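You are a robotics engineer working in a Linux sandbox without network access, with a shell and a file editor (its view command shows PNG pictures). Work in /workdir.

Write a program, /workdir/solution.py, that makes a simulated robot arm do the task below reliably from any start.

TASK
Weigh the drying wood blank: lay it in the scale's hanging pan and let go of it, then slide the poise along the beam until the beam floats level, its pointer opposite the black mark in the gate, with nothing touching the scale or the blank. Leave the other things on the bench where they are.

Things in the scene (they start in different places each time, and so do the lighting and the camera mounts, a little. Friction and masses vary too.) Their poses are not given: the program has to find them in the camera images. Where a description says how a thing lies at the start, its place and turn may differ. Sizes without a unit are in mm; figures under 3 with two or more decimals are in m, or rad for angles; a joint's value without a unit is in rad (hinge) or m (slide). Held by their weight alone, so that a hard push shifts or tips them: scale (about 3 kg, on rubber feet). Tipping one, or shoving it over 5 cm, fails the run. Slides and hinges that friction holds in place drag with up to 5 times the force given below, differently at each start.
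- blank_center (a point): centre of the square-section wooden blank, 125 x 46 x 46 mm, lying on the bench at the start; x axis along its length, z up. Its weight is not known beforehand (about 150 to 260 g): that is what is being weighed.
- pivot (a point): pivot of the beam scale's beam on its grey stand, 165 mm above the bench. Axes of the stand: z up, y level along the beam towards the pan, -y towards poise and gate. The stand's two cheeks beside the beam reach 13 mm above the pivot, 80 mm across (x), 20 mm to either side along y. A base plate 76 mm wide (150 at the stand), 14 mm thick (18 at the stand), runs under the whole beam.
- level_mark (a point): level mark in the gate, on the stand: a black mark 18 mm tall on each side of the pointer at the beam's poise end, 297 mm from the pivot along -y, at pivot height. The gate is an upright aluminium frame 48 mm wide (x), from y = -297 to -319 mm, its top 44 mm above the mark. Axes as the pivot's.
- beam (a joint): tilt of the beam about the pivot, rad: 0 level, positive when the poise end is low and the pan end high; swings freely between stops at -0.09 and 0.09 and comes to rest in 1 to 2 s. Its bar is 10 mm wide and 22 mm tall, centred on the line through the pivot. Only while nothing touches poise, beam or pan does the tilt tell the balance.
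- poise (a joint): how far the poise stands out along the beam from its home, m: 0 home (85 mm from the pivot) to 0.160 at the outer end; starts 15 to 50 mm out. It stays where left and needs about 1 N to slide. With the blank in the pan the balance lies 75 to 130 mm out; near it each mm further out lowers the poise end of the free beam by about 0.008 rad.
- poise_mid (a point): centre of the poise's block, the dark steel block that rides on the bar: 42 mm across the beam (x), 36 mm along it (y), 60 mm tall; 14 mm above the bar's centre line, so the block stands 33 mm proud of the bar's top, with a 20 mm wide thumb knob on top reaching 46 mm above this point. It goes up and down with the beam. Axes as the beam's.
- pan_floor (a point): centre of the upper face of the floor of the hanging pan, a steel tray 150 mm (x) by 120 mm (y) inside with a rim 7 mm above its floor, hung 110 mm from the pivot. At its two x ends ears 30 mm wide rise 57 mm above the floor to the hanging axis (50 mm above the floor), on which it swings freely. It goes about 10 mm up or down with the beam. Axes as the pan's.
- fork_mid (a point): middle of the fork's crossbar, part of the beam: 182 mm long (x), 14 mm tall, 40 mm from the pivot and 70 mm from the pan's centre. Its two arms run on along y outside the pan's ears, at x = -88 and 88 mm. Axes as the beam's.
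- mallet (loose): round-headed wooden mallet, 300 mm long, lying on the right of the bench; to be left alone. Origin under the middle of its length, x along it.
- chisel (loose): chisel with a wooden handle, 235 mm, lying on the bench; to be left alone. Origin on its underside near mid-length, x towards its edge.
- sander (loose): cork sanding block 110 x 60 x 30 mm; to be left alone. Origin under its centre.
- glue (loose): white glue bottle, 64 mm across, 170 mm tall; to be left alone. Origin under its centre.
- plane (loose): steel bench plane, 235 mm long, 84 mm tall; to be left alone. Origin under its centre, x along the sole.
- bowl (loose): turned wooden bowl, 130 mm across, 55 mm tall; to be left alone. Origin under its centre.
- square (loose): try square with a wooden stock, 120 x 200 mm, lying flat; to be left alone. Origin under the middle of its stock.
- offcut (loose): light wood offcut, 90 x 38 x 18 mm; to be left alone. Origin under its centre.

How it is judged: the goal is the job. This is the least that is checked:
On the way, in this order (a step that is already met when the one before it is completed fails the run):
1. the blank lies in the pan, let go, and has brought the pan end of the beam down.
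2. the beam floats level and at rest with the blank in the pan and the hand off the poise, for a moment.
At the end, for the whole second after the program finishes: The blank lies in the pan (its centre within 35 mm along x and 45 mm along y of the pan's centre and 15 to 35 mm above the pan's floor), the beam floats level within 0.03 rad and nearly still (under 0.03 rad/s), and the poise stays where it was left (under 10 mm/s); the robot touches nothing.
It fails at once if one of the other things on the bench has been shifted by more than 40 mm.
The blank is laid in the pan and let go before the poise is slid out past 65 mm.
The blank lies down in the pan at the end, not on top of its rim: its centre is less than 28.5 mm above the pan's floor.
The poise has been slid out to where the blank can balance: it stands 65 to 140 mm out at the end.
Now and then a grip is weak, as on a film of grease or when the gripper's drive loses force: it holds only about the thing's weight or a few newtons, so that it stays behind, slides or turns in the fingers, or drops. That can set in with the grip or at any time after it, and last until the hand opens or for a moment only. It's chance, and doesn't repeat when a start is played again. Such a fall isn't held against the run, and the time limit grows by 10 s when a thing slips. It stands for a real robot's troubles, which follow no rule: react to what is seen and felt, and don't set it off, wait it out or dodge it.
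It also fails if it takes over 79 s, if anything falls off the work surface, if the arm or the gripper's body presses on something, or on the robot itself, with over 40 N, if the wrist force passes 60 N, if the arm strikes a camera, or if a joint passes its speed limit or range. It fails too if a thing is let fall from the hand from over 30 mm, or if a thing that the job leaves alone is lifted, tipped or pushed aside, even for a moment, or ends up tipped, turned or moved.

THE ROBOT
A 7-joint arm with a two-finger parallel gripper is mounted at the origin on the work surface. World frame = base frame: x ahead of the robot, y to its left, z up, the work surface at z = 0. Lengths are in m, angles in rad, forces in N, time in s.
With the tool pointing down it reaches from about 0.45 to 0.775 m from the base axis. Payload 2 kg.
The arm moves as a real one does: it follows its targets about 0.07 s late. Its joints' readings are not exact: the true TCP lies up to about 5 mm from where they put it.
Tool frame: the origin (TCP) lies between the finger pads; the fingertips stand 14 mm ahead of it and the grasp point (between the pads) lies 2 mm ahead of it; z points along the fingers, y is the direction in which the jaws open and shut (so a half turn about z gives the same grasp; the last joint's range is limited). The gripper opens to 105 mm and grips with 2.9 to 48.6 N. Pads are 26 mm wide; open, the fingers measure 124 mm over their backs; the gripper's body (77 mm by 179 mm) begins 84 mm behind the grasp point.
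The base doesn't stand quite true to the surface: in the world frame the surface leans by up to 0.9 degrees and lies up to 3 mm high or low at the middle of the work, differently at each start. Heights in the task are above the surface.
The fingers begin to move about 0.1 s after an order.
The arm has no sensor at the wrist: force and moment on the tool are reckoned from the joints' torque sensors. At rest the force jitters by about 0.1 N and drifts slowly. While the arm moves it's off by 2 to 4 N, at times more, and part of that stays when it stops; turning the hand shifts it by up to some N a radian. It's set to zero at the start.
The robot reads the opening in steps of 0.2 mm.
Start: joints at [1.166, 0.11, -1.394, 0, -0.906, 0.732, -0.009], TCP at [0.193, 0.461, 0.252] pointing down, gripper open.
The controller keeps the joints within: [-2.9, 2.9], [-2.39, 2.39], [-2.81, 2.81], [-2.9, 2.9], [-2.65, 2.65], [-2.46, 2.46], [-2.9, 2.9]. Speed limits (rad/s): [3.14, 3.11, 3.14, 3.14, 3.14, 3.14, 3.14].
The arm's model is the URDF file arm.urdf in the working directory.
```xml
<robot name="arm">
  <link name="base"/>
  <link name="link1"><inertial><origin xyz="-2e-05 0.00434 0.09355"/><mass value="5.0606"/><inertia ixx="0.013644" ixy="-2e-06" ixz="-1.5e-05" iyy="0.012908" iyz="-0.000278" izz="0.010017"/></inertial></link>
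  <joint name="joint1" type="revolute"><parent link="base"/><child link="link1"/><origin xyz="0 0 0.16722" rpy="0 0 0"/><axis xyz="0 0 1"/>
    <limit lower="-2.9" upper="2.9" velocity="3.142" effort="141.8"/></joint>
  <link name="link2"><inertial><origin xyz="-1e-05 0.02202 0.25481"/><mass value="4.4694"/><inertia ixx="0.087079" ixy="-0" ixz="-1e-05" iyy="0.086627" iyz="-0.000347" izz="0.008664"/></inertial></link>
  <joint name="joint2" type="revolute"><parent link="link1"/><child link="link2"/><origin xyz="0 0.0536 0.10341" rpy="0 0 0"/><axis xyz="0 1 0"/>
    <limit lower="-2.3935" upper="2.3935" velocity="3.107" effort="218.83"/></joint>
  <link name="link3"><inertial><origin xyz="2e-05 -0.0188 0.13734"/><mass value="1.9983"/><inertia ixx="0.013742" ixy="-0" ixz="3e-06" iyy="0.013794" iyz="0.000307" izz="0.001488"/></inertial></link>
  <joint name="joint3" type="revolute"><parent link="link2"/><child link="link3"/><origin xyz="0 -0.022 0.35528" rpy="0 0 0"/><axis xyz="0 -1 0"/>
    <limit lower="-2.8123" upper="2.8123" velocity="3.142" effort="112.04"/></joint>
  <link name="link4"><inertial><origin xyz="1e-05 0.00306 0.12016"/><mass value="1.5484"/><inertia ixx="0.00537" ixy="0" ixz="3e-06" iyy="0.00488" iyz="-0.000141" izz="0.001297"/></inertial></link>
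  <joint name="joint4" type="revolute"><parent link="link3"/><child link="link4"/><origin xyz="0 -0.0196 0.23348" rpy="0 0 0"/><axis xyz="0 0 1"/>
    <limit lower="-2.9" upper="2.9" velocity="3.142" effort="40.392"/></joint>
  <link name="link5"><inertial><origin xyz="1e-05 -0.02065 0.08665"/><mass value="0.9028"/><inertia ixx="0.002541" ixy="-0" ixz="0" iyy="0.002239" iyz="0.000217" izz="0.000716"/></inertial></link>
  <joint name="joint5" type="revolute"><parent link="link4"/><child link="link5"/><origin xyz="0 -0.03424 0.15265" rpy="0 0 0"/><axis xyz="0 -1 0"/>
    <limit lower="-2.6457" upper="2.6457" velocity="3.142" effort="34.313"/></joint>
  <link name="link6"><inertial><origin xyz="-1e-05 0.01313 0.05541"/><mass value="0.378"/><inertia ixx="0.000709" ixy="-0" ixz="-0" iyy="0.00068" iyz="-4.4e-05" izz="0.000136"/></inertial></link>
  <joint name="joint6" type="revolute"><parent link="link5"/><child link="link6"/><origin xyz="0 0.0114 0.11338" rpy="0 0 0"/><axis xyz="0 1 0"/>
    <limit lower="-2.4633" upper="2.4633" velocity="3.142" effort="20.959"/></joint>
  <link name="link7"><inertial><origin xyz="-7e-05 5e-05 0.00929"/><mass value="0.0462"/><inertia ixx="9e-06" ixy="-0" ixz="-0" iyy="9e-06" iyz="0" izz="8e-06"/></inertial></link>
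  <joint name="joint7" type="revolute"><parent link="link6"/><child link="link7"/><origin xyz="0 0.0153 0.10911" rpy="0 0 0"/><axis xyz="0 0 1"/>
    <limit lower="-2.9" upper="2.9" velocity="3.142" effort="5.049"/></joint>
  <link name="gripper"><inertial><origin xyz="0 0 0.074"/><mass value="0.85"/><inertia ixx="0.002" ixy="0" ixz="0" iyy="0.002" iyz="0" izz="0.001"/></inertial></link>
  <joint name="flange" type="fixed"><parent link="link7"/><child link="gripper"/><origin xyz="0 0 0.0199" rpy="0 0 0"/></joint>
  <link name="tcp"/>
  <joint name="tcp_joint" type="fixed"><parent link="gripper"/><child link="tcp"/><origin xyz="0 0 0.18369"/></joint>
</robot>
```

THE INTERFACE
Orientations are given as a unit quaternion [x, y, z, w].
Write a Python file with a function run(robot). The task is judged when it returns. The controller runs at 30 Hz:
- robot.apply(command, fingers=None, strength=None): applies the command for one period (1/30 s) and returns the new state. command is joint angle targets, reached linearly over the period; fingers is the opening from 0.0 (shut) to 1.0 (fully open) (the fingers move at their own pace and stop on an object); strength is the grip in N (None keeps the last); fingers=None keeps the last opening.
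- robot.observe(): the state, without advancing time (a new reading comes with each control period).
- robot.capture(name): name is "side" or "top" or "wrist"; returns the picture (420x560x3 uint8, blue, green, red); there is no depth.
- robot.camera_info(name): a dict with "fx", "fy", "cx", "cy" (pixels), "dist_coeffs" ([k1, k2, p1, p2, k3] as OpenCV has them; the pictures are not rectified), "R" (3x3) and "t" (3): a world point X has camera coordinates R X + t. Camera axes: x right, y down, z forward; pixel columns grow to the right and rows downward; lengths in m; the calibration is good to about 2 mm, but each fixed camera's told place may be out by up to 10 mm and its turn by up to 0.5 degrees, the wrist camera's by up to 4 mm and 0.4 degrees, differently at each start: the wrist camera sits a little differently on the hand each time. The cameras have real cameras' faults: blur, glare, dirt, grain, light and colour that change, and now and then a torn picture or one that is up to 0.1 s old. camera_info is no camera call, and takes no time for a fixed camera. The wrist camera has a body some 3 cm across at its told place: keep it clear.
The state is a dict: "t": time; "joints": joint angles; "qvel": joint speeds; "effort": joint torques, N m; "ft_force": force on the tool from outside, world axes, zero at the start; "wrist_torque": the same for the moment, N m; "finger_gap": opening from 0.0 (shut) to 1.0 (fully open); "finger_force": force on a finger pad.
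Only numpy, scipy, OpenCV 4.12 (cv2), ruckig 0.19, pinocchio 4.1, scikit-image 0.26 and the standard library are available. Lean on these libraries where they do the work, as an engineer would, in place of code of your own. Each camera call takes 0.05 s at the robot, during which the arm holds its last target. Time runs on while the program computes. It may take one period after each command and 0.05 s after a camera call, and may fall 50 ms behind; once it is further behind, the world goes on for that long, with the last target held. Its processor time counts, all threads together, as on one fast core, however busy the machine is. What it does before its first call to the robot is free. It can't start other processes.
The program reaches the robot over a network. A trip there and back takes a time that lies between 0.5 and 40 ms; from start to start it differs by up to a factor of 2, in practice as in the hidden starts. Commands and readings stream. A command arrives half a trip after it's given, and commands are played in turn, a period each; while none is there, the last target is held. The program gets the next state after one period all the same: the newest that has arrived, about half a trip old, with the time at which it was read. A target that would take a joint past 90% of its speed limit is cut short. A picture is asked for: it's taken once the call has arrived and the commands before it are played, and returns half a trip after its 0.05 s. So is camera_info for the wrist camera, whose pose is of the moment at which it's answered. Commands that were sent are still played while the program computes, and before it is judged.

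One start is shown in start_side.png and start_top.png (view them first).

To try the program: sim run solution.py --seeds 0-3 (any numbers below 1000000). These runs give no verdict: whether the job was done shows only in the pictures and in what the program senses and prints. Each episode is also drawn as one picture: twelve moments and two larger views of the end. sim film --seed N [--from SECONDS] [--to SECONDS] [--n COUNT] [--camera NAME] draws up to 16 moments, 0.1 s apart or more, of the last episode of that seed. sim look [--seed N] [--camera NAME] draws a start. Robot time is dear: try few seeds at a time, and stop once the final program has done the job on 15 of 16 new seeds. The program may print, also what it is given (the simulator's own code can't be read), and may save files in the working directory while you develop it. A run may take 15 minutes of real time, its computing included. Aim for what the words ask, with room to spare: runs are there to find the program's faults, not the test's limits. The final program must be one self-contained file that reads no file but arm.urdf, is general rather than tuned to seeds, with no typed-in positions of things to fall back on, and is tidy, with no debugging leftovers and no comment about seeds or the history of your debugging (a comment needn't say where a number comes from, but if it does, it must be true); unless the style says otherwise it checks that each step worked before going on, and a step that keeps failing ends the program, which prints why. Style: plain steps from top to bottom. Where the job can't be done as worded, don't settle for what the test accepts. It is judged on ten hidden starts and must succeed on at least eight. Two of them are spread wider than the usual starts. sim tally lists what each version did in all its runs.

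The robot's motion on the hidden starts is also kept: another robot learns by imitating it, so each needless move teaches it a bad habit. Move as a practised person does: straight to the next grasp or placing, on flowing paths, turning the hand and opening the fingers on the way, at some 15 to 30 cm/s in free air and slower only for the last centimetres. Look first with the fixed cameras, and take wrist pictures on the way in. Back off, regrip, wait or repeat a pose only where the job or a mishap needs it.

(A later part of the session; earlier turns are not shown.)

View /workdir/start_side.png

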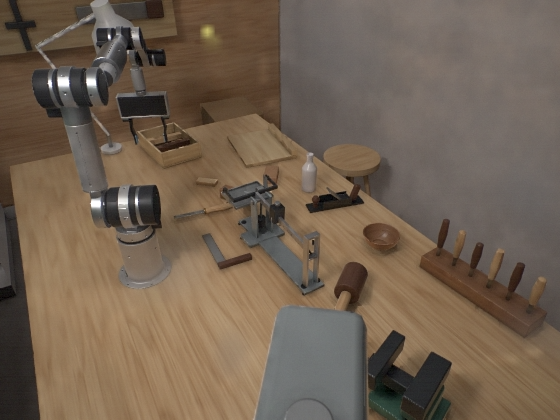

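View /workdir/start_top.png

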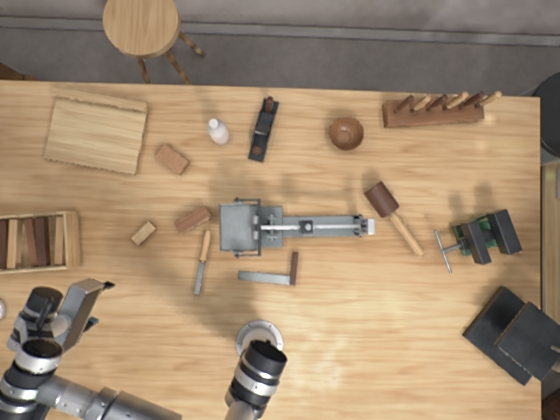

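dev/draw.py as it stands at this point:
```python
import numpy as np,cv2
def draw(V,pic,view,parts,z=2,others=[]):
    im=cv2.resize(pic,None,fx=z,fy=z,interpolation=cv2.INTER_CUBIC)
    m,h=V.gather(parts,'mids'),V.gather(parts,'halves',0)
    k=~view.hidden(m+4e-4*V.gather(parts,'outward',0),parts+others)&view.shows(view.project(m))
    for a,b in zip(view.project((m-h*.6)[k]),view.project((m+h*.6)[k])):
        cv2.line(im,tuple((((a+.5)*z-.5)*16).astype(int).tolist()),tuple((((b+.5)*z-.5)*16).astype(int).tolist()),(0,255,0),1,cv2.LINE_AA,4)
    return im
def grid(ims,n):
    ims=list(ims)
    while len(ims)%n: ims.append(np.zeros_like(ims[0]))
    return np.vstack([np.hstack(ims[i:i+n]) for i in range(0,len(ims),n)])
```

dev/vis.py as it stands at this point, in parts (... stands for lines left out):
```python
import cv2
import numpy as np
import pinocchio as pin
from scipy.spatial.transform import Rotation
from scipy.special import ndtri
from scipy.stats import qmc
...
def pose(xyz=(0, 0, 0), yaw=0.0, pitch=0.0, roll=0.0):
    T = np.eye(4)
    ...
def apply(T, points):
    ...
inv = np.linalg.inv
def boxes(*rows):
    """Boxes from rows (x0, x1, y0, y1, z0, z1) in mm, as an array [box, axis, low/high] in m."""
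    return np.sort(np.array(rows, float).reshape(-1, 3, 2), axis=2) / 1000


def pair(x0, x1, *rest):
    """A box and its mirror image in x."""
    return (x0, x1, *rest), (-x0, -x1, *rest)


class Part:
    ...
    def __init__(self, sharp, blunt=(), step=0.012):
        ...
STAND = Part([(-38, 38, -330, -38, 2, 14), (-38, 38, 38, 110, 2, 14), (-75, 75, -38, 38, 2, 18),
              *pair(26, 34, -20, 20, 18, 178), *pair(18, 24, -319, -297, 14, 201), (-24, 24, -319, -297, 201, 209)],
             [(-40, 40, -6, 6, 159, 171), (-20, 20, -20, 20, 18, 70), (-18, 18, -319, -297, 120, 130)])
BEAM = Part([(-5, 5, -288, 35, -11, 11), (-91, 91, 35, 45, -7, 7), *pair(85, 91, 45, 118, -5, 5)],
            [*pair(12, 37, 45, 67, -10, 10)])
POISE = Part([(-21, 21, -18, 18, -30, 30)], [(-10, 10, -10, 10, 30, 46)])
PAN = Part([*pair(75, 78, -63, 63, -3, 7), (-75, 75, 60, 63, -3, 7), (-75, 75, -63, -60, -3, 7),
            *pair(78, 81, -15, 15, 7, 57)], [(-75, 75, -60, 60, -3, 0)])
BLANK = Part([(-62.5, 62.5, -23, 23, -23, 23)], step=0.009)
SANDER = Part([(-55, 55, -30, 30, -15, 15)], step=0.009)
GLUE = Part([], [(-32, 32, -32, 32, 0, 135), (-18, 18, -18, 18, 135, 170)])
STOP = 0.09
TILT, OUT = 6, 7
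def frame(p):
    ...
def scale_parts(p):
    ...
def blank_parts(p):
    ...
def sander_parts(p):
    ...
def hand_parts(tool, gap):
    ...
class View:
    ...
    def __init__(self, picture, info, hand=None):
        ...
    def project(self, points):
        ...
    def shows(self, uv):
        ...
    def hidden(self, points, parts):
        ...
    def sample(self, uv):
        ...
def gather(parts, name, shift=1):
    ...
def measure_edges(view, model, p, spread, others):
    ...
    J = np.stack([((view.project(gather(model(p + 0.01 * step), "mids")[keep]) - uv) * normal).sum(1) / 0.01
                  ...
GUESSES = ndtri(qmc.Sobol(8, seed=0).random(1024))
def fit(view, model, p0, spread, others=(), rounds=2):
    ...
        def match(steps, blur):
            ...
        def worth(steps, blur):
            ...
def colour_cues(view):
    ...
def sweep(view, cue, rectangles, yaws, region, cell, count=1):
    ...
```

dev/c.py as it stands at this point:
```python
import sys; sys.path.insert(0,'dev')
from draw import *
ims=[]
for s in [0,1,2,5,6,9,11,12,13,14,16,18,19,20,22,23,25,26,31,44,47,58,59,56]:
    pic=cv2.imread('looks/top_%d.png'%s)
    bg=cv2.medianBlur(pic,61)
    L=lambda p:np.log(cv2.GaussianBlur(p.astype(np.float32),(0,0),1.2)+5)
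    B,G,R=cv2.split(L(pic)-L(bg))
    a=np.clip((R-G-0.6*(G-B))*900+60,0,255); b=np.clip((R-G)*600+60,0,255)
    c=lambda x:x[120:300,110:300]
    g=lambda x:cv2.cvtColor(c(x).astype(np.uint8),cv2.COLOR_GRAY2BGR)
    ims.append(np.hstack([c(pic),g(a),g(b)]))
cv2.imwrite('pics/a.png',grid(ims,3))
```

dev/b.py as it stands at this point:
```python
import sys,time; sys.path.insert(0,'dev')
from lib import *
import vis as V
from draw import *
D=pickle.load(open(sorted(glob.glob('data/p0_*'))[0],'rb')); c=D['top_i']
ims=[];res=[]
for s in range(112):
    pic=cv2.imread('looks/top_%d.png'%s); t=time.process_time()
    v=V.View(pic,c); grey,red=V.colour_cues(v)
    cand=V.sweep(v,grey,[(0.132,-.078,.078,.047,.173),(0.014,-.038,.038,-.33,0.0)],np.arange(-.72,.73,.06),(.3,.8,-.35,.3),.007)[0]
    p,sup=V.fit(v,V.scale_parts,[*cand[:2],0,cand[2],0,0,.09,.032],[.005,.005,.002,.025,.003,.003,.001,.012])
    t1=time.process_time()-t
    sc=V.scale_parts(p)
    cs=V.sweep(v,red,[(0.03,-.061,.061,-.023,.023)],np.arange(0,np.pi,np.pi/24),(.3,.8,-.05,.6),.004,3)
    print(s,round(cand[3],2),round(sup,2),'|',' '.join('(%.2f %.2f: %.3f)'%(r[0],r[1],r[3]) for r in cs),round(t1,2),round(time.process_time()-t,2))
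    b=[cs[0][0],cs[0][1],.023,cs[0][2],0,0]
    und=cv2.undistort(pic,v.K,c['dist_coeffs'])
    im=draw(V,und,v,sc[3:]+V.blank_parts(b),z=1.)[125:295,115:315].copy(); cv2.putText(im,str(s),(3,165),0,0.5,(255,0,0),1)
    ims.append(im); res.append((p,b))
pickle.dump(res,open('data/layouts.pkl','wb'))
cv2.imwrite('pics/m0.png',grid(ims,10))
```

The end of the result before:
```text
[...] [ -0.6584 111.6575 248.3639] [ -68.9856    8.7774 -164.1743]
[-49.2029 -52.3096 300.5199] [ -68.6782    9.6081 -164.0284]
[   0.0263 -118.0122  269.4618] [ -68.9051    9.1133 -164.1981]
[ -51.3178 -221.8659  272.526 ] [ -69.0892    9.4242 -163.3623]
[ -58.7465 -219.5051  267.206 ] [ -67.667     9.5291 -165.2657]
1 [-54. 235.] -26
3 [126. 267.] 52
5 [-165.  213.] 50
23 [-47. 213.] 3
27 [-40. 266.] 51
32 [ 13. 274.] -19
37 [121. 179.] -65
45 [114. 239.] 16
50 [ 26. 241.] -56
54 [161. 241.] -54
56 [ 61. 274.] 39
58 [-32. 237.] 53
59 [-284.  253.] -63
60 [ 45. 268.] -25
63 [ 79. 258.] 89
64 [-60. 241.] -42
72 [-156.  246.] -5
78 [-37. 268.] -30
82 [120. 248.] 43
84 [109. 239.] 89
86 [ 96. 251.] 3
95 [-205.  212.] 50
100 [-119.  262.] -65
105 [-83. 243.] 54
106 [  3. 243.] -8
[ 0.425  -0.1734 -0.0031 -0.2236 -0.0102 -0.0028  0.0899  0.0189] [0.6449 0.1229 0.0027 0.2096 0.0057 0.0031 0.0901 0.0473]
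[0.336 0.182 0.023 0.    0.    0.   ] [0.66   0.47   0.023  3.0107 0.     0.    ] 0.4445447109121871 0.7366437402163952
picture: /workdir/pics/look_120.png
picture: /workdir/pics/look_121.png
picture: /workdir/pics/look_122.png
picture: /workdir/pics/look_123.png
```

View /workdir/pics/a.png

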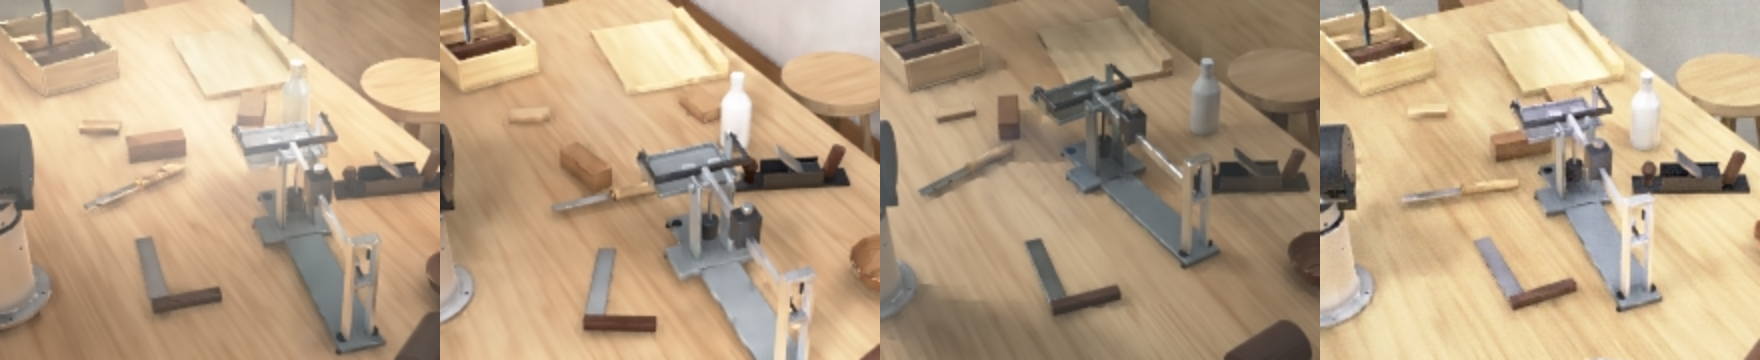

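```bash
cd /workdir; cat > solution.py <<'E'
"""Weigh the wood blank: lay it in the pan of the beam scale, then slide the poise until the beam floats level.

The fixed cameras give the layout. The wrist camera refines it on the way in, by fitting box models of the
blank and the scale to the picture's edges, and reads the tilt of the beam. Poses are 4x4 matrices, in metres.
"""
import itertools

import cv2
import numpy as np
import pinocchio as pin
import ruckig
from scipy.interpolate import BSpline
from scipy.spatial.transform import Rotation
from scipy.special import ndtri
from scipy.stats import qmc

cv2.setNumThreads(1)
inv = np.linalg.inv


class Failure(Exception):
    """A step could not be done."""


# ------------------------------------------------------------------ shapes

def pose(xyz=(0, 0, 0), yaw=0.0, pitch=0.0, roll=0.0):
    T = np.eye(4)
    T[:3, :3] = pin.rpy.rpyToMatrix(float(roll), float(pitch), float(yaw))
    T[:3, 3] = xyz
    return T


def numbers(T):
    """The inverse of frame(): x, y, z, yaw, pitch, roll."""
    return np.r_[T[:3, 3], pin.rpy.matrixToRpy(T[:3, :3])[::-1]]


def frame(p):
    return pose(p[:3], *p[3:6])


def apply(T, points):
    return points @ T[:3, :3].T + T[:3, 3]


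def raised(T, height):
    return pose((0, 0, height)) @ T


def at_height(T, z):
    return raised(T, z - T[2, 3])


def turn_between(A, B):
    return np.linalg.norm(pin.log3(A[:3, :3].T @ B[:3, :3]))


def boxes(rows):
    """Boxes from rows (x0, x1, y0, y1, z0, z1) in mm, as an array [box, axis, low/high] in m."""
    return np.sort(np.array(rows, float).reshape(-1, 3, 2), axis=2) / 1000


def pair(x0, x1, *rest):
    """A box and its mirror image in x."""
    return [(x0, x1, *rest), (-x0, -x1, *rest)]


class Part:
    """A rigid part made of boxes. The `sharp` ones show straight edges, the `blunt` ones only take up room."""

    def __init__(self, sharp, blunt=(), step=0.012):
        self.boxes = boxes([*sharp, *blunt])
        self.points = np.vstack([
            np.stack(np.meshgrid(*[np.linspace(a, b, int((b - a) / 0.012) + 2) for a, b in box]), -1).reshape(-1, 3)
            for box in self.boxes])
        pieces = []
        for box, axis in itertools.product(self.boxes[:len(sharp)], range(3)):
            a, b = (axis + 1) % 3, (axis + 2) % 3
            length = box[axis, 1] - box[axis, 0]
            count = int(length / step + 0.3)
            bevel = min(0.002, 0.15 * np.ptp(box, axis=1).min())
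            for i, j, k in np.ndindex(2, 2, count):
                mid, half, face_a, face_b = piece = np.zeros((4, 3))
                mid[[axis, a, b]] = box[axis, 0] + (k + 0.5) * length / count, box[a, i], box[b, j]
                half[axis] = 0.35 * length / count
                face_a[a], face_b[b] = bevel * (2 * i - 1), bevel * (2 * j - 1)
                pieces.append(piece)
        self.mids, self.halves, self.faces_a, self.faces_b = np.reshape(pieces, (-1, 4, 3)).transpose(1, 0, 2)


STAND = Part([(-38, 38, -330, -38, 2, 14), (-38, 38, 38, 110, 2, 14), (-75, 75, -38, 38, 2, 18),
              *pair(26, 34, -20, 20, 18, 178), *pair(18, 24, -319, -297, 14, 201), (-24, 24, -319, -297, 201, 209)],
             [(-40, 40, -6, 6, 159, 171), (-20, 20, -20, 20, 18, 70), (-18, 18, -319, -297, 120, 130)])
BEAM = Part([(-5, 5, -288, 35, -11, 11), (-91, 91, 35, 45, -7, 7), *pair(85, 91, 45, 118, -5, 5)],
            pair(12, 37, 45, 67, -10, 10))
POISE = Part([(-21, 21, -18, 18, -30, 30)], [(-10, 10, -10, 10, 30, 46)])
PAN = Part([*pair(75, 78, -63, 63, -3, 7), (-75, 75, 60, 63, -3, 7), (-75, 75, -63, -60, -3, 7),
            *pair(78, 81, -15, 15, 7, 57)], [(-75, 75, -60, 60, -3, 0)])
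BLANK = Part([(-62.5, 62.5, -23, 23, -23, 23)], step=0.009)
SANDER = Part([(-55, 55, -30, 30, -15, 15)], step=0.009)
GLUE = Part([], [(-29, 29, -29, 29, -85, 50), (-15, 15, -15, 15, 50, 85)])

BLANK_WIDTH = 0.046
POISE_LENGTH = 0.036
STOP = 0.09                  # the beam's tilt at either stop
TILT_PER_METRE = 8.0         # how the free beam's tilt follows the poise
BALANCE_RANGE = 0.075, 0.130
TILT, OUT = 6, 7             # a scale is 8 numbers: the frame() of the pivot's foot, the tilt, the poise's place
DOWN = pose(pitch=np.pi)     # the hand pointing down, its camera on the +x side


def poise_pose(scale):
    return frame(scale) @ pose((0, 0, 0.165), roll=scale[TILT]) @ pose((0, -0.085 - scale[OUT], 0.014))


def pan_pose(scale):
    return frame(scale) @ pose((0, 0.110 * np.cos(scale[TILT]), 0.115 + 0.110 * np.sin(scale[TILT])))


def with_beam(scale, tilt, out=None):
    return np.r_[scale[:6], tilt, scale[OUT] if out is None else out]


def scale_parts(scale):
    beam = frame(scale) @ pose((0, 0, 0.165), roll=scale[TILT])
    return [(STAND, frame(scale)), (BEAM, beam), (POISE, poise_pose(scale)), (PAN, pan_pose(scale))]


def blank_parts(p):
    return [(BLANK, frame(p))]


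def sander_parts(p):
    return [(SANDER, frame(p))]


def gather(parts, name, shift=1):
    """One of the parts' arrays of points (or, with shift=0, of directions) in world axes."""
    return np.vstack([getattr(part, name) @ T[:3, :3].T + shift * T[:3, 3] for part, T in parts])


def finger_boxes(gap):
    inner = 500 * gap
    return boxes([(-half, half, side * inner, side * (inner + 9.5), z0, z1)
                  for side in (-1, 1) for half, z0, z1 in ((13, -30, 14), (16, -82, -30))])


def hand_boxes(gap):
    body, camera, wrist = (-38.5, 38.5, -89.5, 89.5, -184, -82), (-86, -38, -8, 27, -182, -100), (-50, 50, -50, 50, -340, -184)
    return np.vstack([finger_boxes(gap), boxes([body, camera, wrist])])


def clearance(poses, shape, points):
    """The least distance between the points and the boxes of `shape`, moved through the poses."""
    least = 0.05
    low, high = shape[:, :, 0], shape[:, :, 1]
    for T in poses:
        local = (points - T[:3, 3]) @ T[:3, :3]
        local = local[((local > low.min(0) - least) & (local < high.max(0) + least)).all(1), None]
        outside = np.maximum(np.maximum(low - local, local - high), 0)
        least = np.sqrt((outside ** 2).sum(2).min(initial=least ** 2))
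        if least == 0:
            break
    return least


# ------------------------------------------------------------------ vision

class View:
    """A picture with its calibration. `fingers` are the hand's boxes and pose, for a wrist picture."""

    def __init__(self, picture, info, fingers=None):
        self.K = np.array([[info["fx"], 0, info["cx"]], [0, info["fy"], info["cy"]], [0, 0, 1]])
        self.R, self.t = np.asarray(info["R"]), np.asarray(info["t"])
        self.eye = -self.R.T @ self.t
        self.fingers = fingers
        if np.any(info["dist_coeffs"]):
            picture = cv2.undistort(picture, self.K, np.asarray(info["dist_coeffs"]))
        self.image = cv2.GaussianBlur(np.log(np.float32(picture) + 20), (0, 0), 0.8)

    def project(self, points):
        h = points @ (self.K @ self.R).T + self.K @ self.t
        return h[..., :2] / np.maximum(h[..., 2:], 1e-3)

    def shows(self, u, v):
        """Whether pixels show the scene; the gripper's body fills the lower middle of a wrist picture."""
        inside = (u > 3) & (u < 556) & (v > 3) & (v < 416)
        if self.fingers:
            inside &= (v < 365) & ((v < 178) | (u < 222) | (u > 447))
        return inside

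    def hidden(self, points, parts):
        """Which points lie behind the fingers or one of the parts."""
        result = np.zeros(len(points), bool)
        for shape, T in [(part.boxes, T) for part, T in parts] + ([self.fingers] if self.fingers else []):
            eye = apply(inv(T), self.eye)
            slope = 1 / (apply(inv(T), points) - eye + 1e-12)
            near, far = 0.0, 1.0
            for axis in range(3):
                a, b = (np.outer(shape[:, axis, k] - eye[axis], slope[:, axis]) for k in (0, 1))
                near, far = np.maximum(near, np.minimum(a, b)), np.minimum(far, np.maximum(a, b))
            result |= (near < far).any(axis=0)
        return result

    def without(self, cue, solids):
        """The cue picture with the solids (boxes, pose) blanked out."""
        cue = cue.copy()
        for shape, T in solids:
            for box in shape:
                outline = cv2.convexHull(np.int32(self.project(apply(T, corners(box))).round()))
                cv2.fillConvexPoly(cue, outline, 0)
                cv2.polylines(cue, [outline], True, 0, 3)
        return cue

    def colour_cues(self):
        """Three pictures: how grey a pixel is, and how much redder and brighter than the wood around it."""
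        blue, green, red = cv2.split(cv2.GaussianBlur(self.image, (0, 0), 0.7))
        seen = np.float32(self.shows(*np.ogrid[:560, :420]).T)
        if self.fingers:
            seen = self.without(seen, [self.fingers])
        warmth = red - blue
        bench = float(np.percentile(warmth[::4, ::4][seen[::4, ::4] > 0], 65))
        grey = np.clip((bench - warmth) / max(0.5 * bench, 0.08), 0, 1) * seen
        wood = (grey < 0.6) * seen
        span = (201, 201) if self.fingers else (81, 81)
        share = cv2.blur(wood, span) + 1e-3
        redder, brighter = (c - cv2.blur(c * wood, span) / share for c in (red - green - 0.25 * (green - blue), green))
        return grey, np.clip(redder, -0.03, 0.25) * wood, np.clip(brighter, -0.5, 0.5) * seen


def corners(box):
    return np.array(list(itertools.product(*box)))


def sweep(view, cue, shape, yaws, region, cell):
    """Scores [yaw, x, y] for the boxes of `shape` standing in the region: cue inside their outline less cue around it."""
    x0, x1, y0, y1 = region
    total = 0
    for box in shape:
        z = box[2].mean()
        sight = np.array([(x0 + x1) / 2, (y0 + y1) / 2, z]) - view.eye
        turned = np.array([apply(pose(yaw=yaw), corners(box)) for yaw in yaws])
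        outlines = (turned[..., :2] - (turned[..., 2:] - z) * sight[:2] / sight[2])[..., ::-1] / cell
        low = np.floor(outlines.min(axis=(0, 1)) - 0.025 / cell).astype(int)
        span = np.ceil(outlines.max(axis=(0, 1)) + 0.025 / cell).astype(int) - low
        origin = view.R @ (x0 + low[1] * cell, y0 + low[0] * cell, z) + view.t
        size = span + (int((y1 - y0) / cell), int((x1 - x0) / cell))
        flat = cv2.warpPerspective(cue, view.K @ np.c_[view.R[:, 1] * cell, view.R[:, 0] * cell, origin],
                                   size.tolist(), flags=cv2.INTER_LINEAR | cv2.WARP_INVERSE_MAP)
        layers = []
        for outline in outlines:
            mask = np.zeros(span[::-1], np.float32)
            cv2.fillConvexPoly(mask, cv2.convexHull(np.int32((outline - low) * 16)), 1, cv2.LINE_8, 4)
            kernel = mask - cv2.GaussianBlur(mask, (0, 0), 0.014 / cell)
            layers.append(cv2.matchTemplate(flat, 2 * kernel / np.abs(kernel).sum(), cv2.TM_CCORR))
        total = total + np.array(layers) / len(shape)
    return total


def search(cues, shape, z, yaws, region, cell, count=1):
    """The best places (x, y, z, yaw, 0, 0) for a shape, from (view, cue) pairs. The first view fixes the place;
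    the others, whose calibrations differ from it, only vote."""
    shape = shape + np.array([0, 0, z])[:, None]
    scores = sweep(*cues[0], shape, yaws, region, cell)
    for view, cue in cues[1:]:
        slack = np.ones((int(0.03 / cell) | 1,) * 2, np.uint8)
        scores += [0.6 * cv2.dilate(layer, slack) for layer in sweep(view, cue, shape, yaws, region, cell)]
    best, turn, places = scores.max(axis=0), scores.argmax(axis=0), []
    for _ in range(count):
        col, row = cv2.minMaxLoc(best)[3]
        places.append(np.array([region[0] + row * cell, region[2] + col * cell, z, yaws[turn[row, col]], 0, 0]))
        cv2.circle(best, (col, row), int(0.07 / cell), -1, -1)
    return places


def measure_edges(view, model, p, spread, others):
    """For each visible piece of the model's edges: the picture's edges near it (pixels along its normal),
    their strengths, and how far the piece moves along that normal per `spread` of each parameter."""
    parts = model(p)
    mids = gather(parts, "mids")
    halves, face_a, face_b = (gather(parts, name, 0) for name in ("halves", "faces_a", "faces_b"))
    uv = view.project(mids)
    along = view.project(mids + halves) - uv
    size = np.linalg.norm(along, axis=1)
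    keep = np.flatnonzero(view.shows(*uv.T) & (size > 0.6))
    keep = keep[~view.hidden(mids[keep] + 0.2 * (face_a + face_b)[keep], parts + others)]
    if len(keep) < 8:
        return None
    mids, face_a, face_b, along = mids[keep], face_a[keep], face_b[keep], along[keep]
    normal = along[:, ::-1] * (1, -1) / size[keep, None]
    moved = [view.project(gather(model(p + 0.01 * step), "mids")[keep]) - uv[keep] for step in np.diag(spread)]
    J = (np.array(moved) * normal).sum(axis=2).T / 0.01

    # Edges are rounded: an outline lies where the line of sight grazes, a crease vaguely in the middle.
    a, b = (((view.eye - mids) * face).sum(axis=1, keepdims=True) for face in (face_a, face_b))
    outline = a * b < 0
    a, b = np.where(outline, np.abs(a), 1), np.where(outline, np.abs(b), 1)
    uv = view.project(mids - face_a - face_b + (b * face_a + a * face_b) / np.hypot(a, b))

    reach = int(np.clip(2.5 * np.percentile(np.linalg.norm(J, axis=1), 80), 4, 45))
    line = uv[:, None] + np.arange(-reach - 2, reach + 3)[:, None] * normal[:, None]
    profile = sum(cv2.remap(view.image, np.float32(line + k * along[:, None]), None, cv2.INTER_LINEAR,
                            borderMode=cv2.BORDER_REPLICATE) for k in (-1, -0.5, 0, 0.5, 1)) / 5
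    slope = profile[:, 2:] - profile[:, :-2]
    shade = slope.mean(axis=2, keepdims=True)
    edge = np.sqrt(shade[..., 0] ** 2 + 3 * ((slope - shade) ** 2).sum(axis=2))
    left, mid, right = edge[:, :-2], edge[:, 1:-1], edge[:, 2:]
    peak = (mid > left) & (mid >= right) & view.shows(line[:, 2:-2, 0], line[:, 2:-2, 1])
    offset = peak * (np.arange(-reach, reach + 1) + 0.5 * (right - left) / np.maximum(2 * mid - left - right, 1e-6))
    noise = 0.03 + 2 * np.percentile(edge, 25)
    strength = peak * mid ** 2 / (mid ** 2 + noise ** 2) * np.where(outline, 1, 0.5)
    best = np.argsort(-strength, axis=1)[:, :3 + reach // 6]
    return [np.float32(x) for x in (np.take_along_axis(offset, best, 1), np.take_along_axis(strength, best, 1), J)]


GUESSES = np.vstack([np.zeros(8), ndtri(qmc.Sobol(8, seed=1).random(512))])


def fit(view, model, p0, spread, others=(), rounds=2):
    """Fit a model's edges to the picture, starting from p0 +- spread; `others` may stand in front of it.
    Returns the parameters and how well the picture bears the edges out, from 0 to 1."""
    p0, spread = np.array(p0, float), np.array(spread, float)
    p, support, n = p0, 0.0, len(p0)
    for width, tries, kept in [(1.0, 513, 12)] + [(0.25, 64, 4)] * (rounds - 1):
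        found = measure_edges(view, model, p, spread * width, list(others))
        if found is None:
            return p0, 0.0
        offset, strength, J = found
        prior = (p0 - p) / spread / width

        def match(steps, blur):
            miss = offset - np.float32(steps @ J.T)[..., None]
            return strength * np.exp(np.maximum(-0.5 / blur ** 2 * miss ** 2, -20))

        def ranked(steps, blur):
            worth = match(steps, blur).max(axis=2).sum(axis=1) - 0.5 * width ** 2 * ((steps - prior) ** 2).sum(axis=1)
            return steps[np.argsort(-worth)]

        widest = float(np.clip(0.25 * np.percentile(np.linalg.norm(J, axis=1), 80), 1.0, 5.0))
        steps = ranked(GUESSES[:tries, :n], widest)[:kept]
        for blur in np.geomspace(widest, 0.8, 10).tolist():
            weight = match(steps, blur)
            weight /= weight.sum(axis=2, keepdims=True) + 0.3
            stiffness = 2 * (width * blur) ** 2
            H = J.T @ (weight.sum(axis=2)[..., None] * J) + stiffness * np.eye(n)
            steps = np.linalg.solve(H, ((weight * offset).sum(axis=2) @ J + stiffness * prior)[..., None])[..., 0]
        step = ranked(steps, 1.0)[:1]
        p = p + step[0] * spread * width
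        support = float(match(step, 1.0).max(axis=2).mean())
    return p, support


# ------------------------------------------------------------------ motion

PERIOD = 1 / 30
FULL_GAP = 0.105
JOINT_RANGE = np.array([2.9, 2.39, 2.81, 2.9, 2.65, 2.46, 2.9]) - 0.08
METRES_PER_RADIAN = 0.19     # how a turn of the hand counts towards a path's length
MODEL = pin.buildModelFromUrdf("arm.urdf")
DATA = MODEL.createData()
TCP = MODEL.getFrameId("tcp")


def forward(q):
    pin.framesForwardKinematics(MODEL, DATA, np.asarray(q))
    return DATA.oMf[TCP].homogeneous


def track(q, poses):
    """The joint angles that follow the poses from q, or None if the arm cannot."""
    path = []
    for goal in poses:
        for _ in range(20):
            T = forward(q)
            error = np.r_[goal[:3, 3] - T[:3, 3], pin.log3(goal[:3, :3] @ T[:3, :3].T)]
            if np.abs(error).max() < 2e-5:
                break
            J = pin.computeFrameJacobian(MODEL, DATA, q, TCP, pin.LOCAL_WORLD_ALIGNED)
            step = J.T @ np.linalg.solve(J @ J.T + 1e-4 * np.eye(6), error)
            q = q + step * min(1, 0.3 / np.abs(step).max())
        else:
            return None
        if (np.abs(q) > JOINT_RANGE).any():
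            return None
        path.append(q)
    return np.array(path)


class Route:
    """A smooth path from the first pose to the last that rounds off the corners at the poses between."""

    def __init__(self, *poses):
        self.base = Rotation.from_matrix(poses[0][:3, :3])
        turns = [np.zeros(3)] + [pin.log3(poses[0][:3, :3].T @ T[:3, :3]) for T in poses[1:]]
        degree = min(3, len(poses) - 1)
        knots = np.r_[[0] * degree, np.linspace(0, 1, len(poses) - degree + 1), [1] * degree]
        self.spline = BSpline(knots, np.c_[[T[:3, 3] for T in poses], turns], degree)
        self.u = np.linspace(0, 1, 400)
        steps = np.diff(self.spline(self.u), axis=0) * np.repeat([1, METRES_PER_RADIAN], 3)
        self.s = np.r_[0, np.cumsum(np.linalg.norm(steps, axis=1) + 1e-9)]
        self.length = self.s[-1]

    def at(self, distances):
        values = self.spline(np.interp(distances, self.s, self.u))
        poses = np.tile(np.eye(4), (len(values), 1, 1))
        poses[:, :3, :3] = (self.base * Rotation.from_rotvec(values[:, 3:])).as_matrix()
        poses[:, :3, 3] = values[:, :3]
        return poses

    def every(self, step):
        return self.at(np.linspace(0, self.length, int(self.length / step) + 2))


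def pace(start, end, speed, from_speed=0.0, to_speed=0.0):
    """Jerk-limited distances along a path, one per period. With end=None: the quickest gentle stop."""
    wish, result = ruckig.InputParameter(1), ruckig.Trajectory(1)
    wish.current_position, wish.current_velocity, wish.target_velocity = [start], [from_speed], [to_speed]
    wish.max_velocity, wish.max_acceleration, wish.max_jerk = [speed], [0.8], [4.0]
    if end is None:
        wish.control_interface = ruckig.ControlInterface.Velocity
        wish.max_acceleration, wish.max_jerk = [2.0], [25.0]
    else:
        wish.target_position = [end]
    ruckig.Ruckig(1).calculate(wish, result)
    count = max(1, round(result.duration / PERIOD))
    return [result.at_time(t)[0][0] for t in np.linspace(0, result.duration, count + 1)[1:]]


class Arm:
    """The robot, moved along routes of its tool."""

    def __init__(self, robot):
        self.robot = robot
        self.state = robot.observe()
        self.q = np.array(self.state["joints"])
        self.home = self.tool

    @property
    def tool(self):
        return forward(self.q)

    @property
    def gap(self):
        return self.state["finger_gap"] * FULL_GAP

    def hold(self, periods):
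        for _ in range(periods):
            self.state = self.robot.apply(self.q)

    def move(self, *poses, speed=0.28, creep=0.0, gap=None, least_gap=0.0):
        """Move through the poses, the last `creep` metres slowly, setting the fingers to `gap` on the way.
        Stops and returns False if the hand meets something or the fingers shut past `least_gap`."""
        route = Route(self.tool, *poses)
        if 0 < creep < route.length - 0.02:
            slow_from = route.length - creep
            distances = pace(0, slow_from, speed, 0, 0.05) + pace(slow_from, route.length, 0.05, 0.05)
        else:
            distances = pace(0, route.length, speed)
        distances = np.r_[0, distances]
        path = track(self.q, route.at(distances))
        if path is None:
            raise Failure("the arm cannot reach %s" % poses[-1][:3, 3].round(3))
        rush = np.abs(np.diff(path, axis=0)).max() / PERIOD / 2.4
        if rush > 1:
            count = len(distances)
            distances = np.interp(np.linspace(0, count - 1, int(count * rush) + 1), np.arange(count), distances)
            path = track(self.q, route.at(distances))
        rest = self.state["ft_force"]
        for k in range(1, len(path)):
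            self.q = path[k]
            self.state = self.robot.apply(self.q, fingers=None if gap is None else gap / FULL_GAP)
            if self.gap < least_gap or np.linalg.norm(self.state["ft_force"] - rest) > 20:
                braking = pace(distances[k], None, speed, (distances[k] - distances[k - 1]) / PERIOD)
                for self.q in track(self.q, route.at(braking)):
                    self.hold(1)
                return False
        return True

    def close(self, strength):
        """Shut the fingers until they stop; returns the gap."""
        gaps = []
        while len(gaps) < 6 or (np.ptp(gaps[-3:]) > 0.0005 and len(gaps) < 45):
            self.state = self.robot.apply(self.q, fingers=0.0, strength=strength)
            gaps.append(self.gap)
        return self.gap

    def open(self, gap):
        for _ in range(45):
            self.state = self.robot.apply(self.q, fingers=gap / FULL_GAP)
            if self.gap > gap - 0.002:
                return
        raise Failure("the fingers do not open")

    def look(self, settle=4):
        """A wrist picture, taken once the arm has caught up with its target."""
        self.hold(settle)
        picture, info = self.robot.capture("wrist"), self.robot.camera_info("wrist")
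        return View(picture, info, (finger_boxes(self.gap), forward(self.state["joints"])))

    def look_fixed(self, name, frames=1):
        pictures = [self.robot.capture(name) for _ in range(frames)]
        return View(np.mean(pictures, axis=0, dtype=np.float32), self.robot.camera_info(name))


# ------------------------------------------------------------------ finding things

WORKSPACE = 0.28, 0.84, -0.35, 0.62
HALF_TURN = np.arange(0, np.pi, np.pi / 24)
LOOK_HEIGHT = 0.245
SCALE_ROUGH = 0.009, 0.009, 0.004, 0.02, 0.008, 0.008
SCALE_CLOSE = 0.003, 0.003, 0.002, 0.008, 0.005, 0.005


def around(p, radius):
    return p[0] - radius, p[0] + radius, p[1] - radius, p[1] + radius


class Scene:
    """What is known of the things on the bench."""

    def __init__(self, top, side):
        grey, redder, brighter = top.colour_cues()
        outline = boxes([(-78, 78, 47, 173, 128, 132), (-38, 38, -330, 0, 10, 14)])
        places = search([(top, grey)], outline, 0.0, np.arange(-0.72, 0.73, 0.06), (0.3, 0.8, -0.35, 0.3), 0.007, 1)
        self.scale, support = fit(top, scale_parts, np.r_[places[0], STOP, 0.032],
                                  (0.012, 0.012, 0.002, 0.04, 0.003, 0.003, 0.001, 0.012), rounds=3)
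        print("scale", self.scale.round(3), round(support, 2))
        if support < 0.15:
            raise Failure("the scale is not to be seen")
        self.blank_places = self.likely_blanks([top, side])
        taken = [(part.boxes, T) for part, T in scale_parts(self.scale) + blank_parts(self.blank_places[0])]
        near = around(self.blank_places[0], 0.25)
        white = top.without(grey * np.clip(1 + 4 * brighter, 0, 1), taken)
        self.glue = search([(top, white)], GLUE.boxes[:1], 0.085, [0.0], WORKSPACE[:1] + (0.95, -0.1, 0.62), 0.005)[0]
        cork = top.without(redder - 0.15 * brighter * (grey < 0.6), taken)
        self.sander = search([(top, cork)], SANDER.boxes, 0.015, HALF_TURN, near, 0.005)[0]
        self.offset_known = False

    def likely_blanks(self, views):
        cues = [(view, view.colour_cues()[1]) for view in views]
        places = search(cues, BLANK.boxes, 0.023, HALF_TURN, WORKSPACE[:2] + (-0.1, 0.62), 0.005, 5)
        return [p for p in places if 0.36 < np.hypot(*p[:2]) < 0.82][:3] or places[:1]

    def shift(self, offset):
        """Move everything by the offset between the top camera's frame and the wrist camera's."""
        for thing in (self.scale, self.glue, self.sander):
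            thing[:3] += offset
        self.offset_known = True

    def obstacles(self):
        return gather(scale_parts(self.scale) + sander_parts(self.sander) + [(GLUE, frame(self.glue))], "points")


def blank_on_bench(view, scene, guess, radius):
    """The blank's pose within `radius` of the guess, or None if what lies there is not the blank."""
    place = search([(view, view.colour_cues()[1])], BLANK.boxes, guess[2], HALF_TURN, around(guess, radius), 0.003)[0]
    spread = 0.004, 0.004, 0.005, 0.05, 0.008, 0.008
    blank, support = fit(view, blank_parts, place, spread, scale_parts(scene.scale), rounds=3)
    rival = fit(view, sander_parts, place - (0, 0, 0.008, 0, 0, 0), spread, scale_parts(scene.scale))[1]
    print("blank", blank.round(4), round(support, 2), round(rival, 2))
    return blank if support > max(0.2, rival) else None


def blank_in_pan(view, scale):
    """The blank's pose on the pan, or None if it is not there."""
    guess = numbers(pan_pose(scale) @ pose((0, 0, 0.023)))
    redder = view.colour_cues()[1]
    blank, support = fit(view, blank_parts, guess, (0.005, 0.005, 0.003, 0.03, 0.02, 0.04), scale_parts(scale), rounds=3)
    if support < 0.3:
        place = search([(view, redder)], BLANK.boxes, guess[2] + 0.004, HALF_TURN, around(guess, 0.06), 0.003)[0]
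        blank, support = fit(view, blank_parts, place, (0.005, 0.005, 0.005, 0.06, 0.06, 0.06), scale_parts(scale), rounds=3)
    print("in pan", numbers(inv(pan_pose(scale)) @ frame(blank)).round(4), round(support, 2))
    return blank if support > 0.25 else None


def lies_well(blank, scale):
    """Whether the blank lies on the pan's floor, all of it inside the rim."""
    reach = np.abs(apply(inv(pan_pose(scale)) @ frame(blank), corners(BLANK.boxes[0]))).max(axis=0)
    return (reach < (0.077, 0.062, 0.056)).all()


# ------------------------------------------------------------------ planning the grasp

GRIPS = sorted(
    ((abs(pitch) + 2 * abs(roll) + 10 * abs(along) + 40 * abs(height - 0.017), along, height, pitch, roll)
     for along in (0, -0.012, 0.012, -0.024, 0.024) for height in (0.017, 0.022)
     for pitch in np.arange(-5, 6) * 0.17 for roll in (0, -0.12, 0.12, -0.24, 0.24, -0.36, 0.36)))
WANTED_ROOM = 0.012


def resting_place(scale):
    """Where the blank is let go: in the middle of the pan, which it has pressed almost down to its stop."""
    return pan_pose(with_beam(scale, -STOP)) @ pose((0, 0, 0.023 + 0.004))


def over_pan(scale, grip):
    return raised(resting_place(scale), 0.095) @ grip


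def way_in(start, grasp):
    back = [grasp @ pose((0, 0, -d)) for d in (0.14, 0.08, 0.04)]
    back[0] = at_height(back[0], max(back[0][2, 3], min(start[2, 3], 0.2)))
    return [*back, grasp]


def way_to_pan(grasp, scale, grip, swerve):
    """Up, away from the pan by `swerve` where it overhangs, and over it."""
    end = over_pan(scale, grip)
    away = grasp[:2, 3] - end[:2, 3]
    aside = pose((*(swerve * away / max(np.linalg.norm(away), 1e-3)), 0)) @ grasp
    top = max(end[2, 3], grasp[2, 3] + 0.08)
    return [raised(grasp, 0.035), raised(aside, 0.07), at_height(aside, top), at_height(end, top + 0.01), end]


def plan_grasp(arm, scene, blank):
    """The plainest grasp that keeps the hand clear of the scale and the clutter, both at the blank and in the pan.
    Returns the blank's frame, the tool's pose in it, the fingers' opening and the swerve on the way up."""
    points, bench = scene.obstacles(), scene.scale[2]
    loaded = gather(scale_parts(with_beam(scene.scale, -STOP))[:3], "points")
    rest = resting_place(scene.scale)
    ends = [frame(blank), frame(blank) @ pose(yaw=np.pi)]
    turning = np.array([0.2 * (turn_between(arm.tool, B @ DOWN) + turn_between(B, rest)) for B in ends])
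    options = sorted(((grip[0] + turning[k], k, *grip[1:]) for grip in GRIPS for k in (0, 1)))
    best, best_cost = None, np.inf
    for cost, k, along, height, pitch, roll in options:
        if cost >= best_cost:
            break
        grip = pose((along, 0, height - 0.015 * abs(roll))) @ DOWN @ pose(pitch=pitch) @ pose(roll=roll)
        grasp, gap = ends[k] @ grip, BLANK_WIDTH + 0.016 + 0.025 * abs(roll)
        least = max(0.003, WANTED_ROOM - (best_cost - cost) / 100)
        room = clearance([grasp], hand_boxes(gap), points)
        if room < least or apply(grasp, corners(hand_boxes(gap)[4]))[:, 2].min() < bench + 0.04:
            continue
        room = min(room, clearance([rest @ grip], hand_boxes(gap)[4:], loaded))
        route = Route(arm.tool, *way_in(arm.tool, grasp)).every(0.025)
        room = min(room, clearance(route[::-1][:8], hand_boxes(gap), points))
        path = track(arm.q, route) if room >= least else None
        if path is None:
            continue
        for swerve in (0, 0.04, 0.08):
            carry = Route(grasp, *way_to_pan(grasp, scene.scale, grip, swerve)).every(0.025)
            left = min(room, clearance(carry, hand_boxes(gap), points),
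                       0.002 + clearance(carry[2:] @ inv(grip), BLANK.boxes, points))
            total = cost + 3 * swerve + 100 * max(0, WANTED_ROOM - left)
            if left >= least and total < best_cost and track(path[-1], [*carry, rest @ grip]) is not None:
                best, best_cost = (ends[k], grip, gap, swerve), total
                plan_grasp.note = (round(left, 4), along, height, round(pitch, 2), roll, swerve, k)
            if left >= min(room, WANTED_ROOM):
                break
    if best is None:
        raise Failure("there is no room to take hold of the blank")
    print("grasp", plan_grasp.note)
    return best


# ------------------------------------------------------------------ the steps

def go_look_at(arm, scene, guess):
    """Bring the wrist camera over the guessed blank, the hand turned as the grasp will need it."""
    try:
        blank, _, gap, _ = plan_grasp(arm, scene, guess)
    except Failure:
        blank, gap = pose(guess[:3], np.arctan2(guess[1], guess[0])), 0.062
    goal = pose(guess[:3], numbers(blank)[3]) @ pose((-0.055, 0, 0)) @ DOWN
    goal = at_height(goal, max(LOOK_HEIGHT, guess[2] + 0.17))
    climb = [at_height(arm.tool, LOOK_HEIGHT + 0.03)] if arm.tool[2, 3] < LOOK_HEIGHT - 0.02 else []
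    arm.move(*climb, goal, gap=gap)
    return arm.look()


def find_blank(arm, scene, places):
    """Look at the likely places in turn until the wrist camera sees the blank."""
    for guess in places:
        view = go_look_at(arm, scene, guess)
        blank = blank_on_bench(view, scene, guess, 0.04)
        if blank is None:
            blank = blank_on_bench(arm.look(0), scene, guess, 0.08)
        if blank is not None:
            if not scene.offset_known:
                scene.shift(np.clip(blank[:3] - guess[:3], -0.02, 0.02))
            if clearance([frame(blank)], BLANK.boxes, gather(scale_parts(scene.scale), "points") * (1, 1, 0)) < 0.05:
                scale, support = fit(view, scale_parts, scene.scale, (*SCALE_ROUGH, 0.001, 0.001), blank_parts(blank))
                print("scale by blank", scale.round(4), round(support, 2))
                if support > 0.3:
                    scene.scale = scale
            return blank
    return None


def find_lost_blank(arm, scene):
    """Find the blank after it has slipped from the fingers: on the pan or on the bench."""
    pan = pan_pose(scene.scale)
    if np.linalg.norm(arm.tool[:2, 3] - pan[:2, 3]) < 0.13:
        blank = look_into_pan(arm, scene)
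        if blank is not None:
            return blank
    places = scene.likely_blanks([arm.look_fixed("side"), arm.look_fixed("top")])
    places.sort(key=lambda p: np.linalg.norm(p[:2] - arm.tool[:2, 3]))
    blank = find_blank(arm, scene, places[:1])
    if blank is None:
        arm.move(at_height(arm.tool, LOOK_HEIGHT + 0.03), arm.home)
        blank = find_blank(arm, scene, scene.likely_blanks([arm.look_fixed("top", 3), arm.look_fixed("side")]))
    return blank


def pick_up(arm, scene, blank):
    """Grasp the blank and bring it over the pan. Returns the tool's pose in the blank's frame, or None if it is lost."""
    blank, grip, gap, swerve = plan_grasp(arm, scene, blank)
    grasp = blank @ grip
    if not arm.move(*way_in(arm.tool, grasp), creep=0.008, gap=gap):
        print("The hand met something on its way to the blank.")
        arm.move(arm.tool @ pose((0, 0, -0.08)))
        return None
    arm.hold(2)
    width = arm.close(strength=40)
    print("closed", width, arm.state["finger_force"])
    if not BLANK_WIDTH - 0.004 < width < BLANK_WIDTH + 0.012:
        print("The fingers missed the blank.")
        arm.open(gap)
        arm.move(arm.tool @ pose((0, 0, -0.08)))
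        return None
    if not arm.move(*way_to_pan(grasp, scene.scale, grip, swerve), least_gap=BLANK_WIDTH - 0.008):
        print("The blank slipped from the fingers.")
        return None
    return grip


def lay_in_pan(arm, scene, grip):
    """Measure the pan and the blank in the hand from one picture, lower the blank into the pan and let go."""
    view = arm.look()
    tool = view.fingers[1]
    if arm.gap < BLANK_WIDTH + 0.0015:
        # Flat pads on flat sides: the blank has squared itself to the fingers.
        x, _, z, _, pitch, _ = numbers(inv(grip @ DOWN))
        grip = inv(pose((x, 0, z), pitch=pitch)) @ DOWN

    def held(p):
        return [(BLANK, tool @ inv(grip) @ frame(p))]

    slip, support = fit(view, held, np.zeros(6), (0.004, 0.002, 0.003, 0.01, 0.02, 0.02), rounds=3)
    print("in hand", slip.round(4), round(support, 2))
    if support < 0.3:
        slip, support = fit(view, held, (0, 0, -0.006, 0, 0, 0), (0.008, 0.002, 0.008, 0.01, 0.2, 0.05), rounds=3)
        print("in hand", slip.round(4), round(support, 2))
    if support < 0.3:
        slip = np.zeros(6)
    for _ in range(3):
        scale, support = fit(view, scale_parts, scene.scale, (*SCALE_ROUGH, 0.001, 0.001), held(slip), rounds=3)
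        print("scale at pan", scale.round(4), round(support, 2))
        if support > 0.25:
            break
        view = arm.look(0)
    else:
        raise Failure("the wrist camera does not make out the pan")
    scene.scale = scale
    goal = resting_place(scale) @ inv(frame(slip)) @ grip
    kept = arm.move(raised(goal, 0.07), raised(goal, 0.04), goal, creep=0.018, least_gap=BLANK_WIDTH - 0.008)
    if not kept and arm.gap > BLANK_WIDTH - 0.008:
        print("The blank came down on something early.")
    arm.hold(2)
    arm.open(max(arm.gap, BLANK_WIDTH) + 0.010)


def look_into_pan(arm, scene):
    """Go towards the poise, to where the camera sees both it and the pan. Returns the blank's pose if it is on the pan."""
    stand = frame(scene.scale)
    goal = stand @ pose((-0.045, -0.02, 0.285)) @ DOWN
    arm.move(raised(arm.tool, 0.05), at_height(arm.tool, goal[2, 3]), goal, gap=POISE_LENGTH + 0.022)
    for settle in (4, 3, 3):
        view = arm.look(settle)
        expected = [(BLANK, resting_place(scene.scale))]
        scale, support = fit(view, scale_parts, with_beam(scene.scale, -STOP), (*SCALE_CLOSE, 0.002, 0.008), expected, 3)
        empty, rival = fit(view, scale_parts, with_beam(scale, STOP), (*SCALE_CLOSE, 0.002, 0.008), expected)
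        print("scale loaded", scale.round(4), round(support, 2), round(rival, 2))
        if support > max(rival, 0.25):
            scene.scale = scale
            blank = blank_in_pan(view, scale)
            if blank is not None:
                return blank
    return None


def load_pan(arm, scene):
    """Get the blank to lie in the pan, with the pan end of the beam down."""
    blank = find_blank(arm, scene, scene.blank_places)
    for _ in range(4):
        if blank is None:
            raise Failure("the blank is not to be found")
        grip = pick_up(arm, scene, blank)
        scene.scale = with_beam(scene.scale, STOP)
        if grip is not None:
            lay_in_pan(arm, scene, grip)
        blank = find_lost_blank(arm, scene)
        if blank is not None and scene.scale[TILT] < 0 and lies_well(blank, scene.scale):
            return
    raise Failure("the blank does not come to lie in the pan")


def pinch_pose(scale):
    """The hand astride the poise, its fingertips 16 mm down the block's two ends."""
    point = apply(poise_pose(scale), np.array([0, 0, 0.028]))
    return pose(point, *scale[3:6]) @ DOWN


def see_tilt(arm, scale):
    view = arm.look(0)
    seen, support = fit(view, scale_parts, with_beam(scale, 0), (0.0015, 0.0015, 0.001, 0.003, 0.003, 0.003, 0.06, 0.002), rounds=3)
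    print("  t %.2f tilt" % arm.state["t"], seen.round(4), round(support, 2))
    return seen[TILT]


def read_tilt(arm, scale):
    """The free beam's tilt once it has come to rest."""
    readings = []
    for _ in range(8):
        arm.hold(3)
        readings.append(see_tilt(arm, scale))
    return np.clip(np.median(readings[-3:]), -STOP, STOP)


def slide_poise(arm, scale, tilt, out):
    """Pinch the poise, bring it to `out` with the beam at `tilt`, and let go. Returns the scale as it is left."""
    width = arm.close(strength=14)
    print("pinched", width, arm.state["finger_force"], arm.state["ft_force"].round(1))
    if abs(width - POISE_LENGTH) > 0.005:
        raise Failure("the fingers missed the poise")
    scale = with_beam(scale, tilt, out)
    arm.move(pinch_pose(scale), speed=0.15)
    arm.hold(3)
    print("slid", out, arm.gap, arm.state["ft_force"].round(1), ((forward(arm.state["joints"]) - arm.tool)[:3, 3] * 1000).round(1))
    arm.open(POISE_LENGTH + 0.022)
    return scale


def balance(arm, scale):
    """Slide the poise until the free beam floats level. While the beam lies on a stop, halve the range left."""
    pinch = pinch_pose(scale)
    arm.move(at_height(pinch, arm.tool[2, 3]), raised(pinch, 0.04), pinch, creep=0.005)
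    arm.hold(4)
    see_tilt(arm, scale)
    low, high = BALANCE_RANGE
    tilt, out = -0.06, (low + high) / 2
    for _ in range(8):
        scale = slide_poise(arm, scale, tilt, out)
        scale[TILT] = read_tilt(arm, scale)
        if abs(scale[TILT]) < 0.012:
            return scale
        tilt, out = 0.0, scale[OUT] - scale[TILT] / TILT_PER_METRE
        if abs(scale[TILT]) > STOP - 0.012:
            low, high = (out, high) if scale[TILT] < 0 else (low, out)
            tilt, out = -0.06, (low + high) / 2 if high > low else out
        arm.move(pinch_pose(scale), speed=0.15)
    raise Failure("the beam does not come to float level")


def run(robot):
    arm = Arm(robot)
    try:
        scene = Scene(arm.look_fixed("top", 3), arm.look_fixed("side"))
        load_pan(arm, scene)
        scale = balance(arm, scene.scale)
        arm.move(raised(arm.tool, 0.05))
        print("The beam floats at %.3f rad with the poise %.0f mm out." % (scale[TILT], 1000 * scale[OUT]))
    except Failure as why:
        print("Stopped: %s." % why)
E
cat > dev/wrap.py <<'E'

import pickle as _pk, time as _tm, traceback as _tb
_run=run
class _Log:
    def __init__(s,r): s.r=r; s.ev=[]
    def observe(s): x=s.r.observe(); s.ev.append(('obs',x)); return x
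    def apply(s,q,fingers=None,strength=None):
        x=s.r.apply(q,fingers=fingers,strength=strength); s.ev.append(('apply',x,np.array(q),fingers)); return x
    def capture(s,n): x=s.r.capture(n); s.ev.append(('cap',n,x)); return x
    def camera_info(s,n): x=s.r.camera_info(n); s.ev.append(('info',n,x)); return x
_fit=fit
def run(robot):
    global fit
    L=_Log(robot)
    def fit(view,model,p0,spread,others=(),rounds=2):
        r=_fit(view,model,p0,spread,others,rounds)
        nm={id(v):k for k,v in globals().items() if isinstance(v,Part)}
        L.ev.append(('fit',model.__name__,np.array(p0),np.array(spread),r,[(nm[id(a)],T) for a,T in model(r[0])],[(nm[id(a)],T) for a,T in others],view.fingers,view.t))
        return r
    try:
        _run(L)
        if 'EXTRA' in globals(): EXTRA(L)
    except Exception: _tb.print_exc()
    key='%.5f'%[e for e in L.ev if e[0]=='info'][0][2]['t'][0]
    fn='data/run_%d_%s.pkl'%(_tm.time(),key); print('LOG',fn)
    _pk.dump(L.ev,open(fn,'wb'))
E
cat > dev/go.sh <<'E'
#!/bin/bash
cd /workdir; cat solution.py dev/wrap.py $2 > dev/logged.py
sim run dev/logged.py --seeds $1 | tee dev/last.txt
python3 - <<'P'
import re,os
s=None
for l in open('dev/last.txt'):
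    m=re.match(r'seed (\d+):',l)
    if m: s=m.group(1)
    m=re.search(r'LOG (\S+)',l)
    if m: os.replace(m.group(1),'data/s%s_%s'%(s,m.group(1).split('_')[1][-5:]+'.pkl'))
P
E
chmod +x dev/go.sh
cat > dev/plan_test.py <<'E'
import sys,time,io,contextlib; sys.path.insert(0,'dev'); sys.path.insert(0,'.')
import numpy as np,pickle,glob,cv2
import solution as S
from draw import *
D=pickle.load(open(sorted(glob.glob('data/p0_*'))[0],'rb')); c=D['top_i']
class R:
    def observe(s): return D['s']
    def apply(s,q,**k): return dict(D['s'],joints=q)
    def capture(s,n): return D[n]
    def camera_info(s,n): return D[n+'_i']
S.Scene.likely_blanks=(lambda f:lambda self,v:f(self,v[:1]))(S.Scene.likely_blanks)
ims=[]
for s in range(112):
    pic=cv2.imread('looks/top_%d.png'%s); t=time.process_time(); o=io.StringIO()
    with contextlib.redirect_stdout(o):
        v=S.View(pic,c); sc=S.Scene(v,v); t1=time.process_time()
        arm=S.Arm(R())
        try:
            S.go_look_at(arm,sc,sc.blank_places[0]); t2=time.process_time()
            S.plan_grasp(arm,sc,sc.blank_places[0]); r=S.plan_grasp.note
        except S.Failure as e: r=str(e)
    if isinstance(r,str) or r[1:6]!=(0,0.017,0,0,0) or r[0]<.012: print(s,[x if isinstance(x,str) else float(x) for x in r] if not isinstance(r,str) else r,'%.2f %.2f %.2f'%(t1-t,t2-t1,time.process_time()-t2))
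    im=cv2.undistort(pic,v.K,c['dist_coeffs'])
    for P,T,col in [(S.BLANK,S.frame(sc.blank_places[0]),(0,255,0)),(S.SANDER,S.frame(sc.sander),(255,0,0)),(S.GLUE,S.frame(sc.glue),(0,0,255)),(S.PAN,S.pan_pose(sc.scale),(0,255,255))]:
        cv2.polylines(im,[cv2.convexHull(np.int32(v.project(S.apply(T,S.corners(P.boxes[-1 if P is S.PAN else 0]))).round()))],True,col)
    im=im[115:285,115:305].copy(); cv2.putText(im,str(s),(3,165),0,0.5,(255,0,0),1); ims.append(im)
cv2.imwrite('pics/m0.png',grid(ims,10))
E
OMP_NUM_THREADS=1 python3 dev/plan_test.py
```

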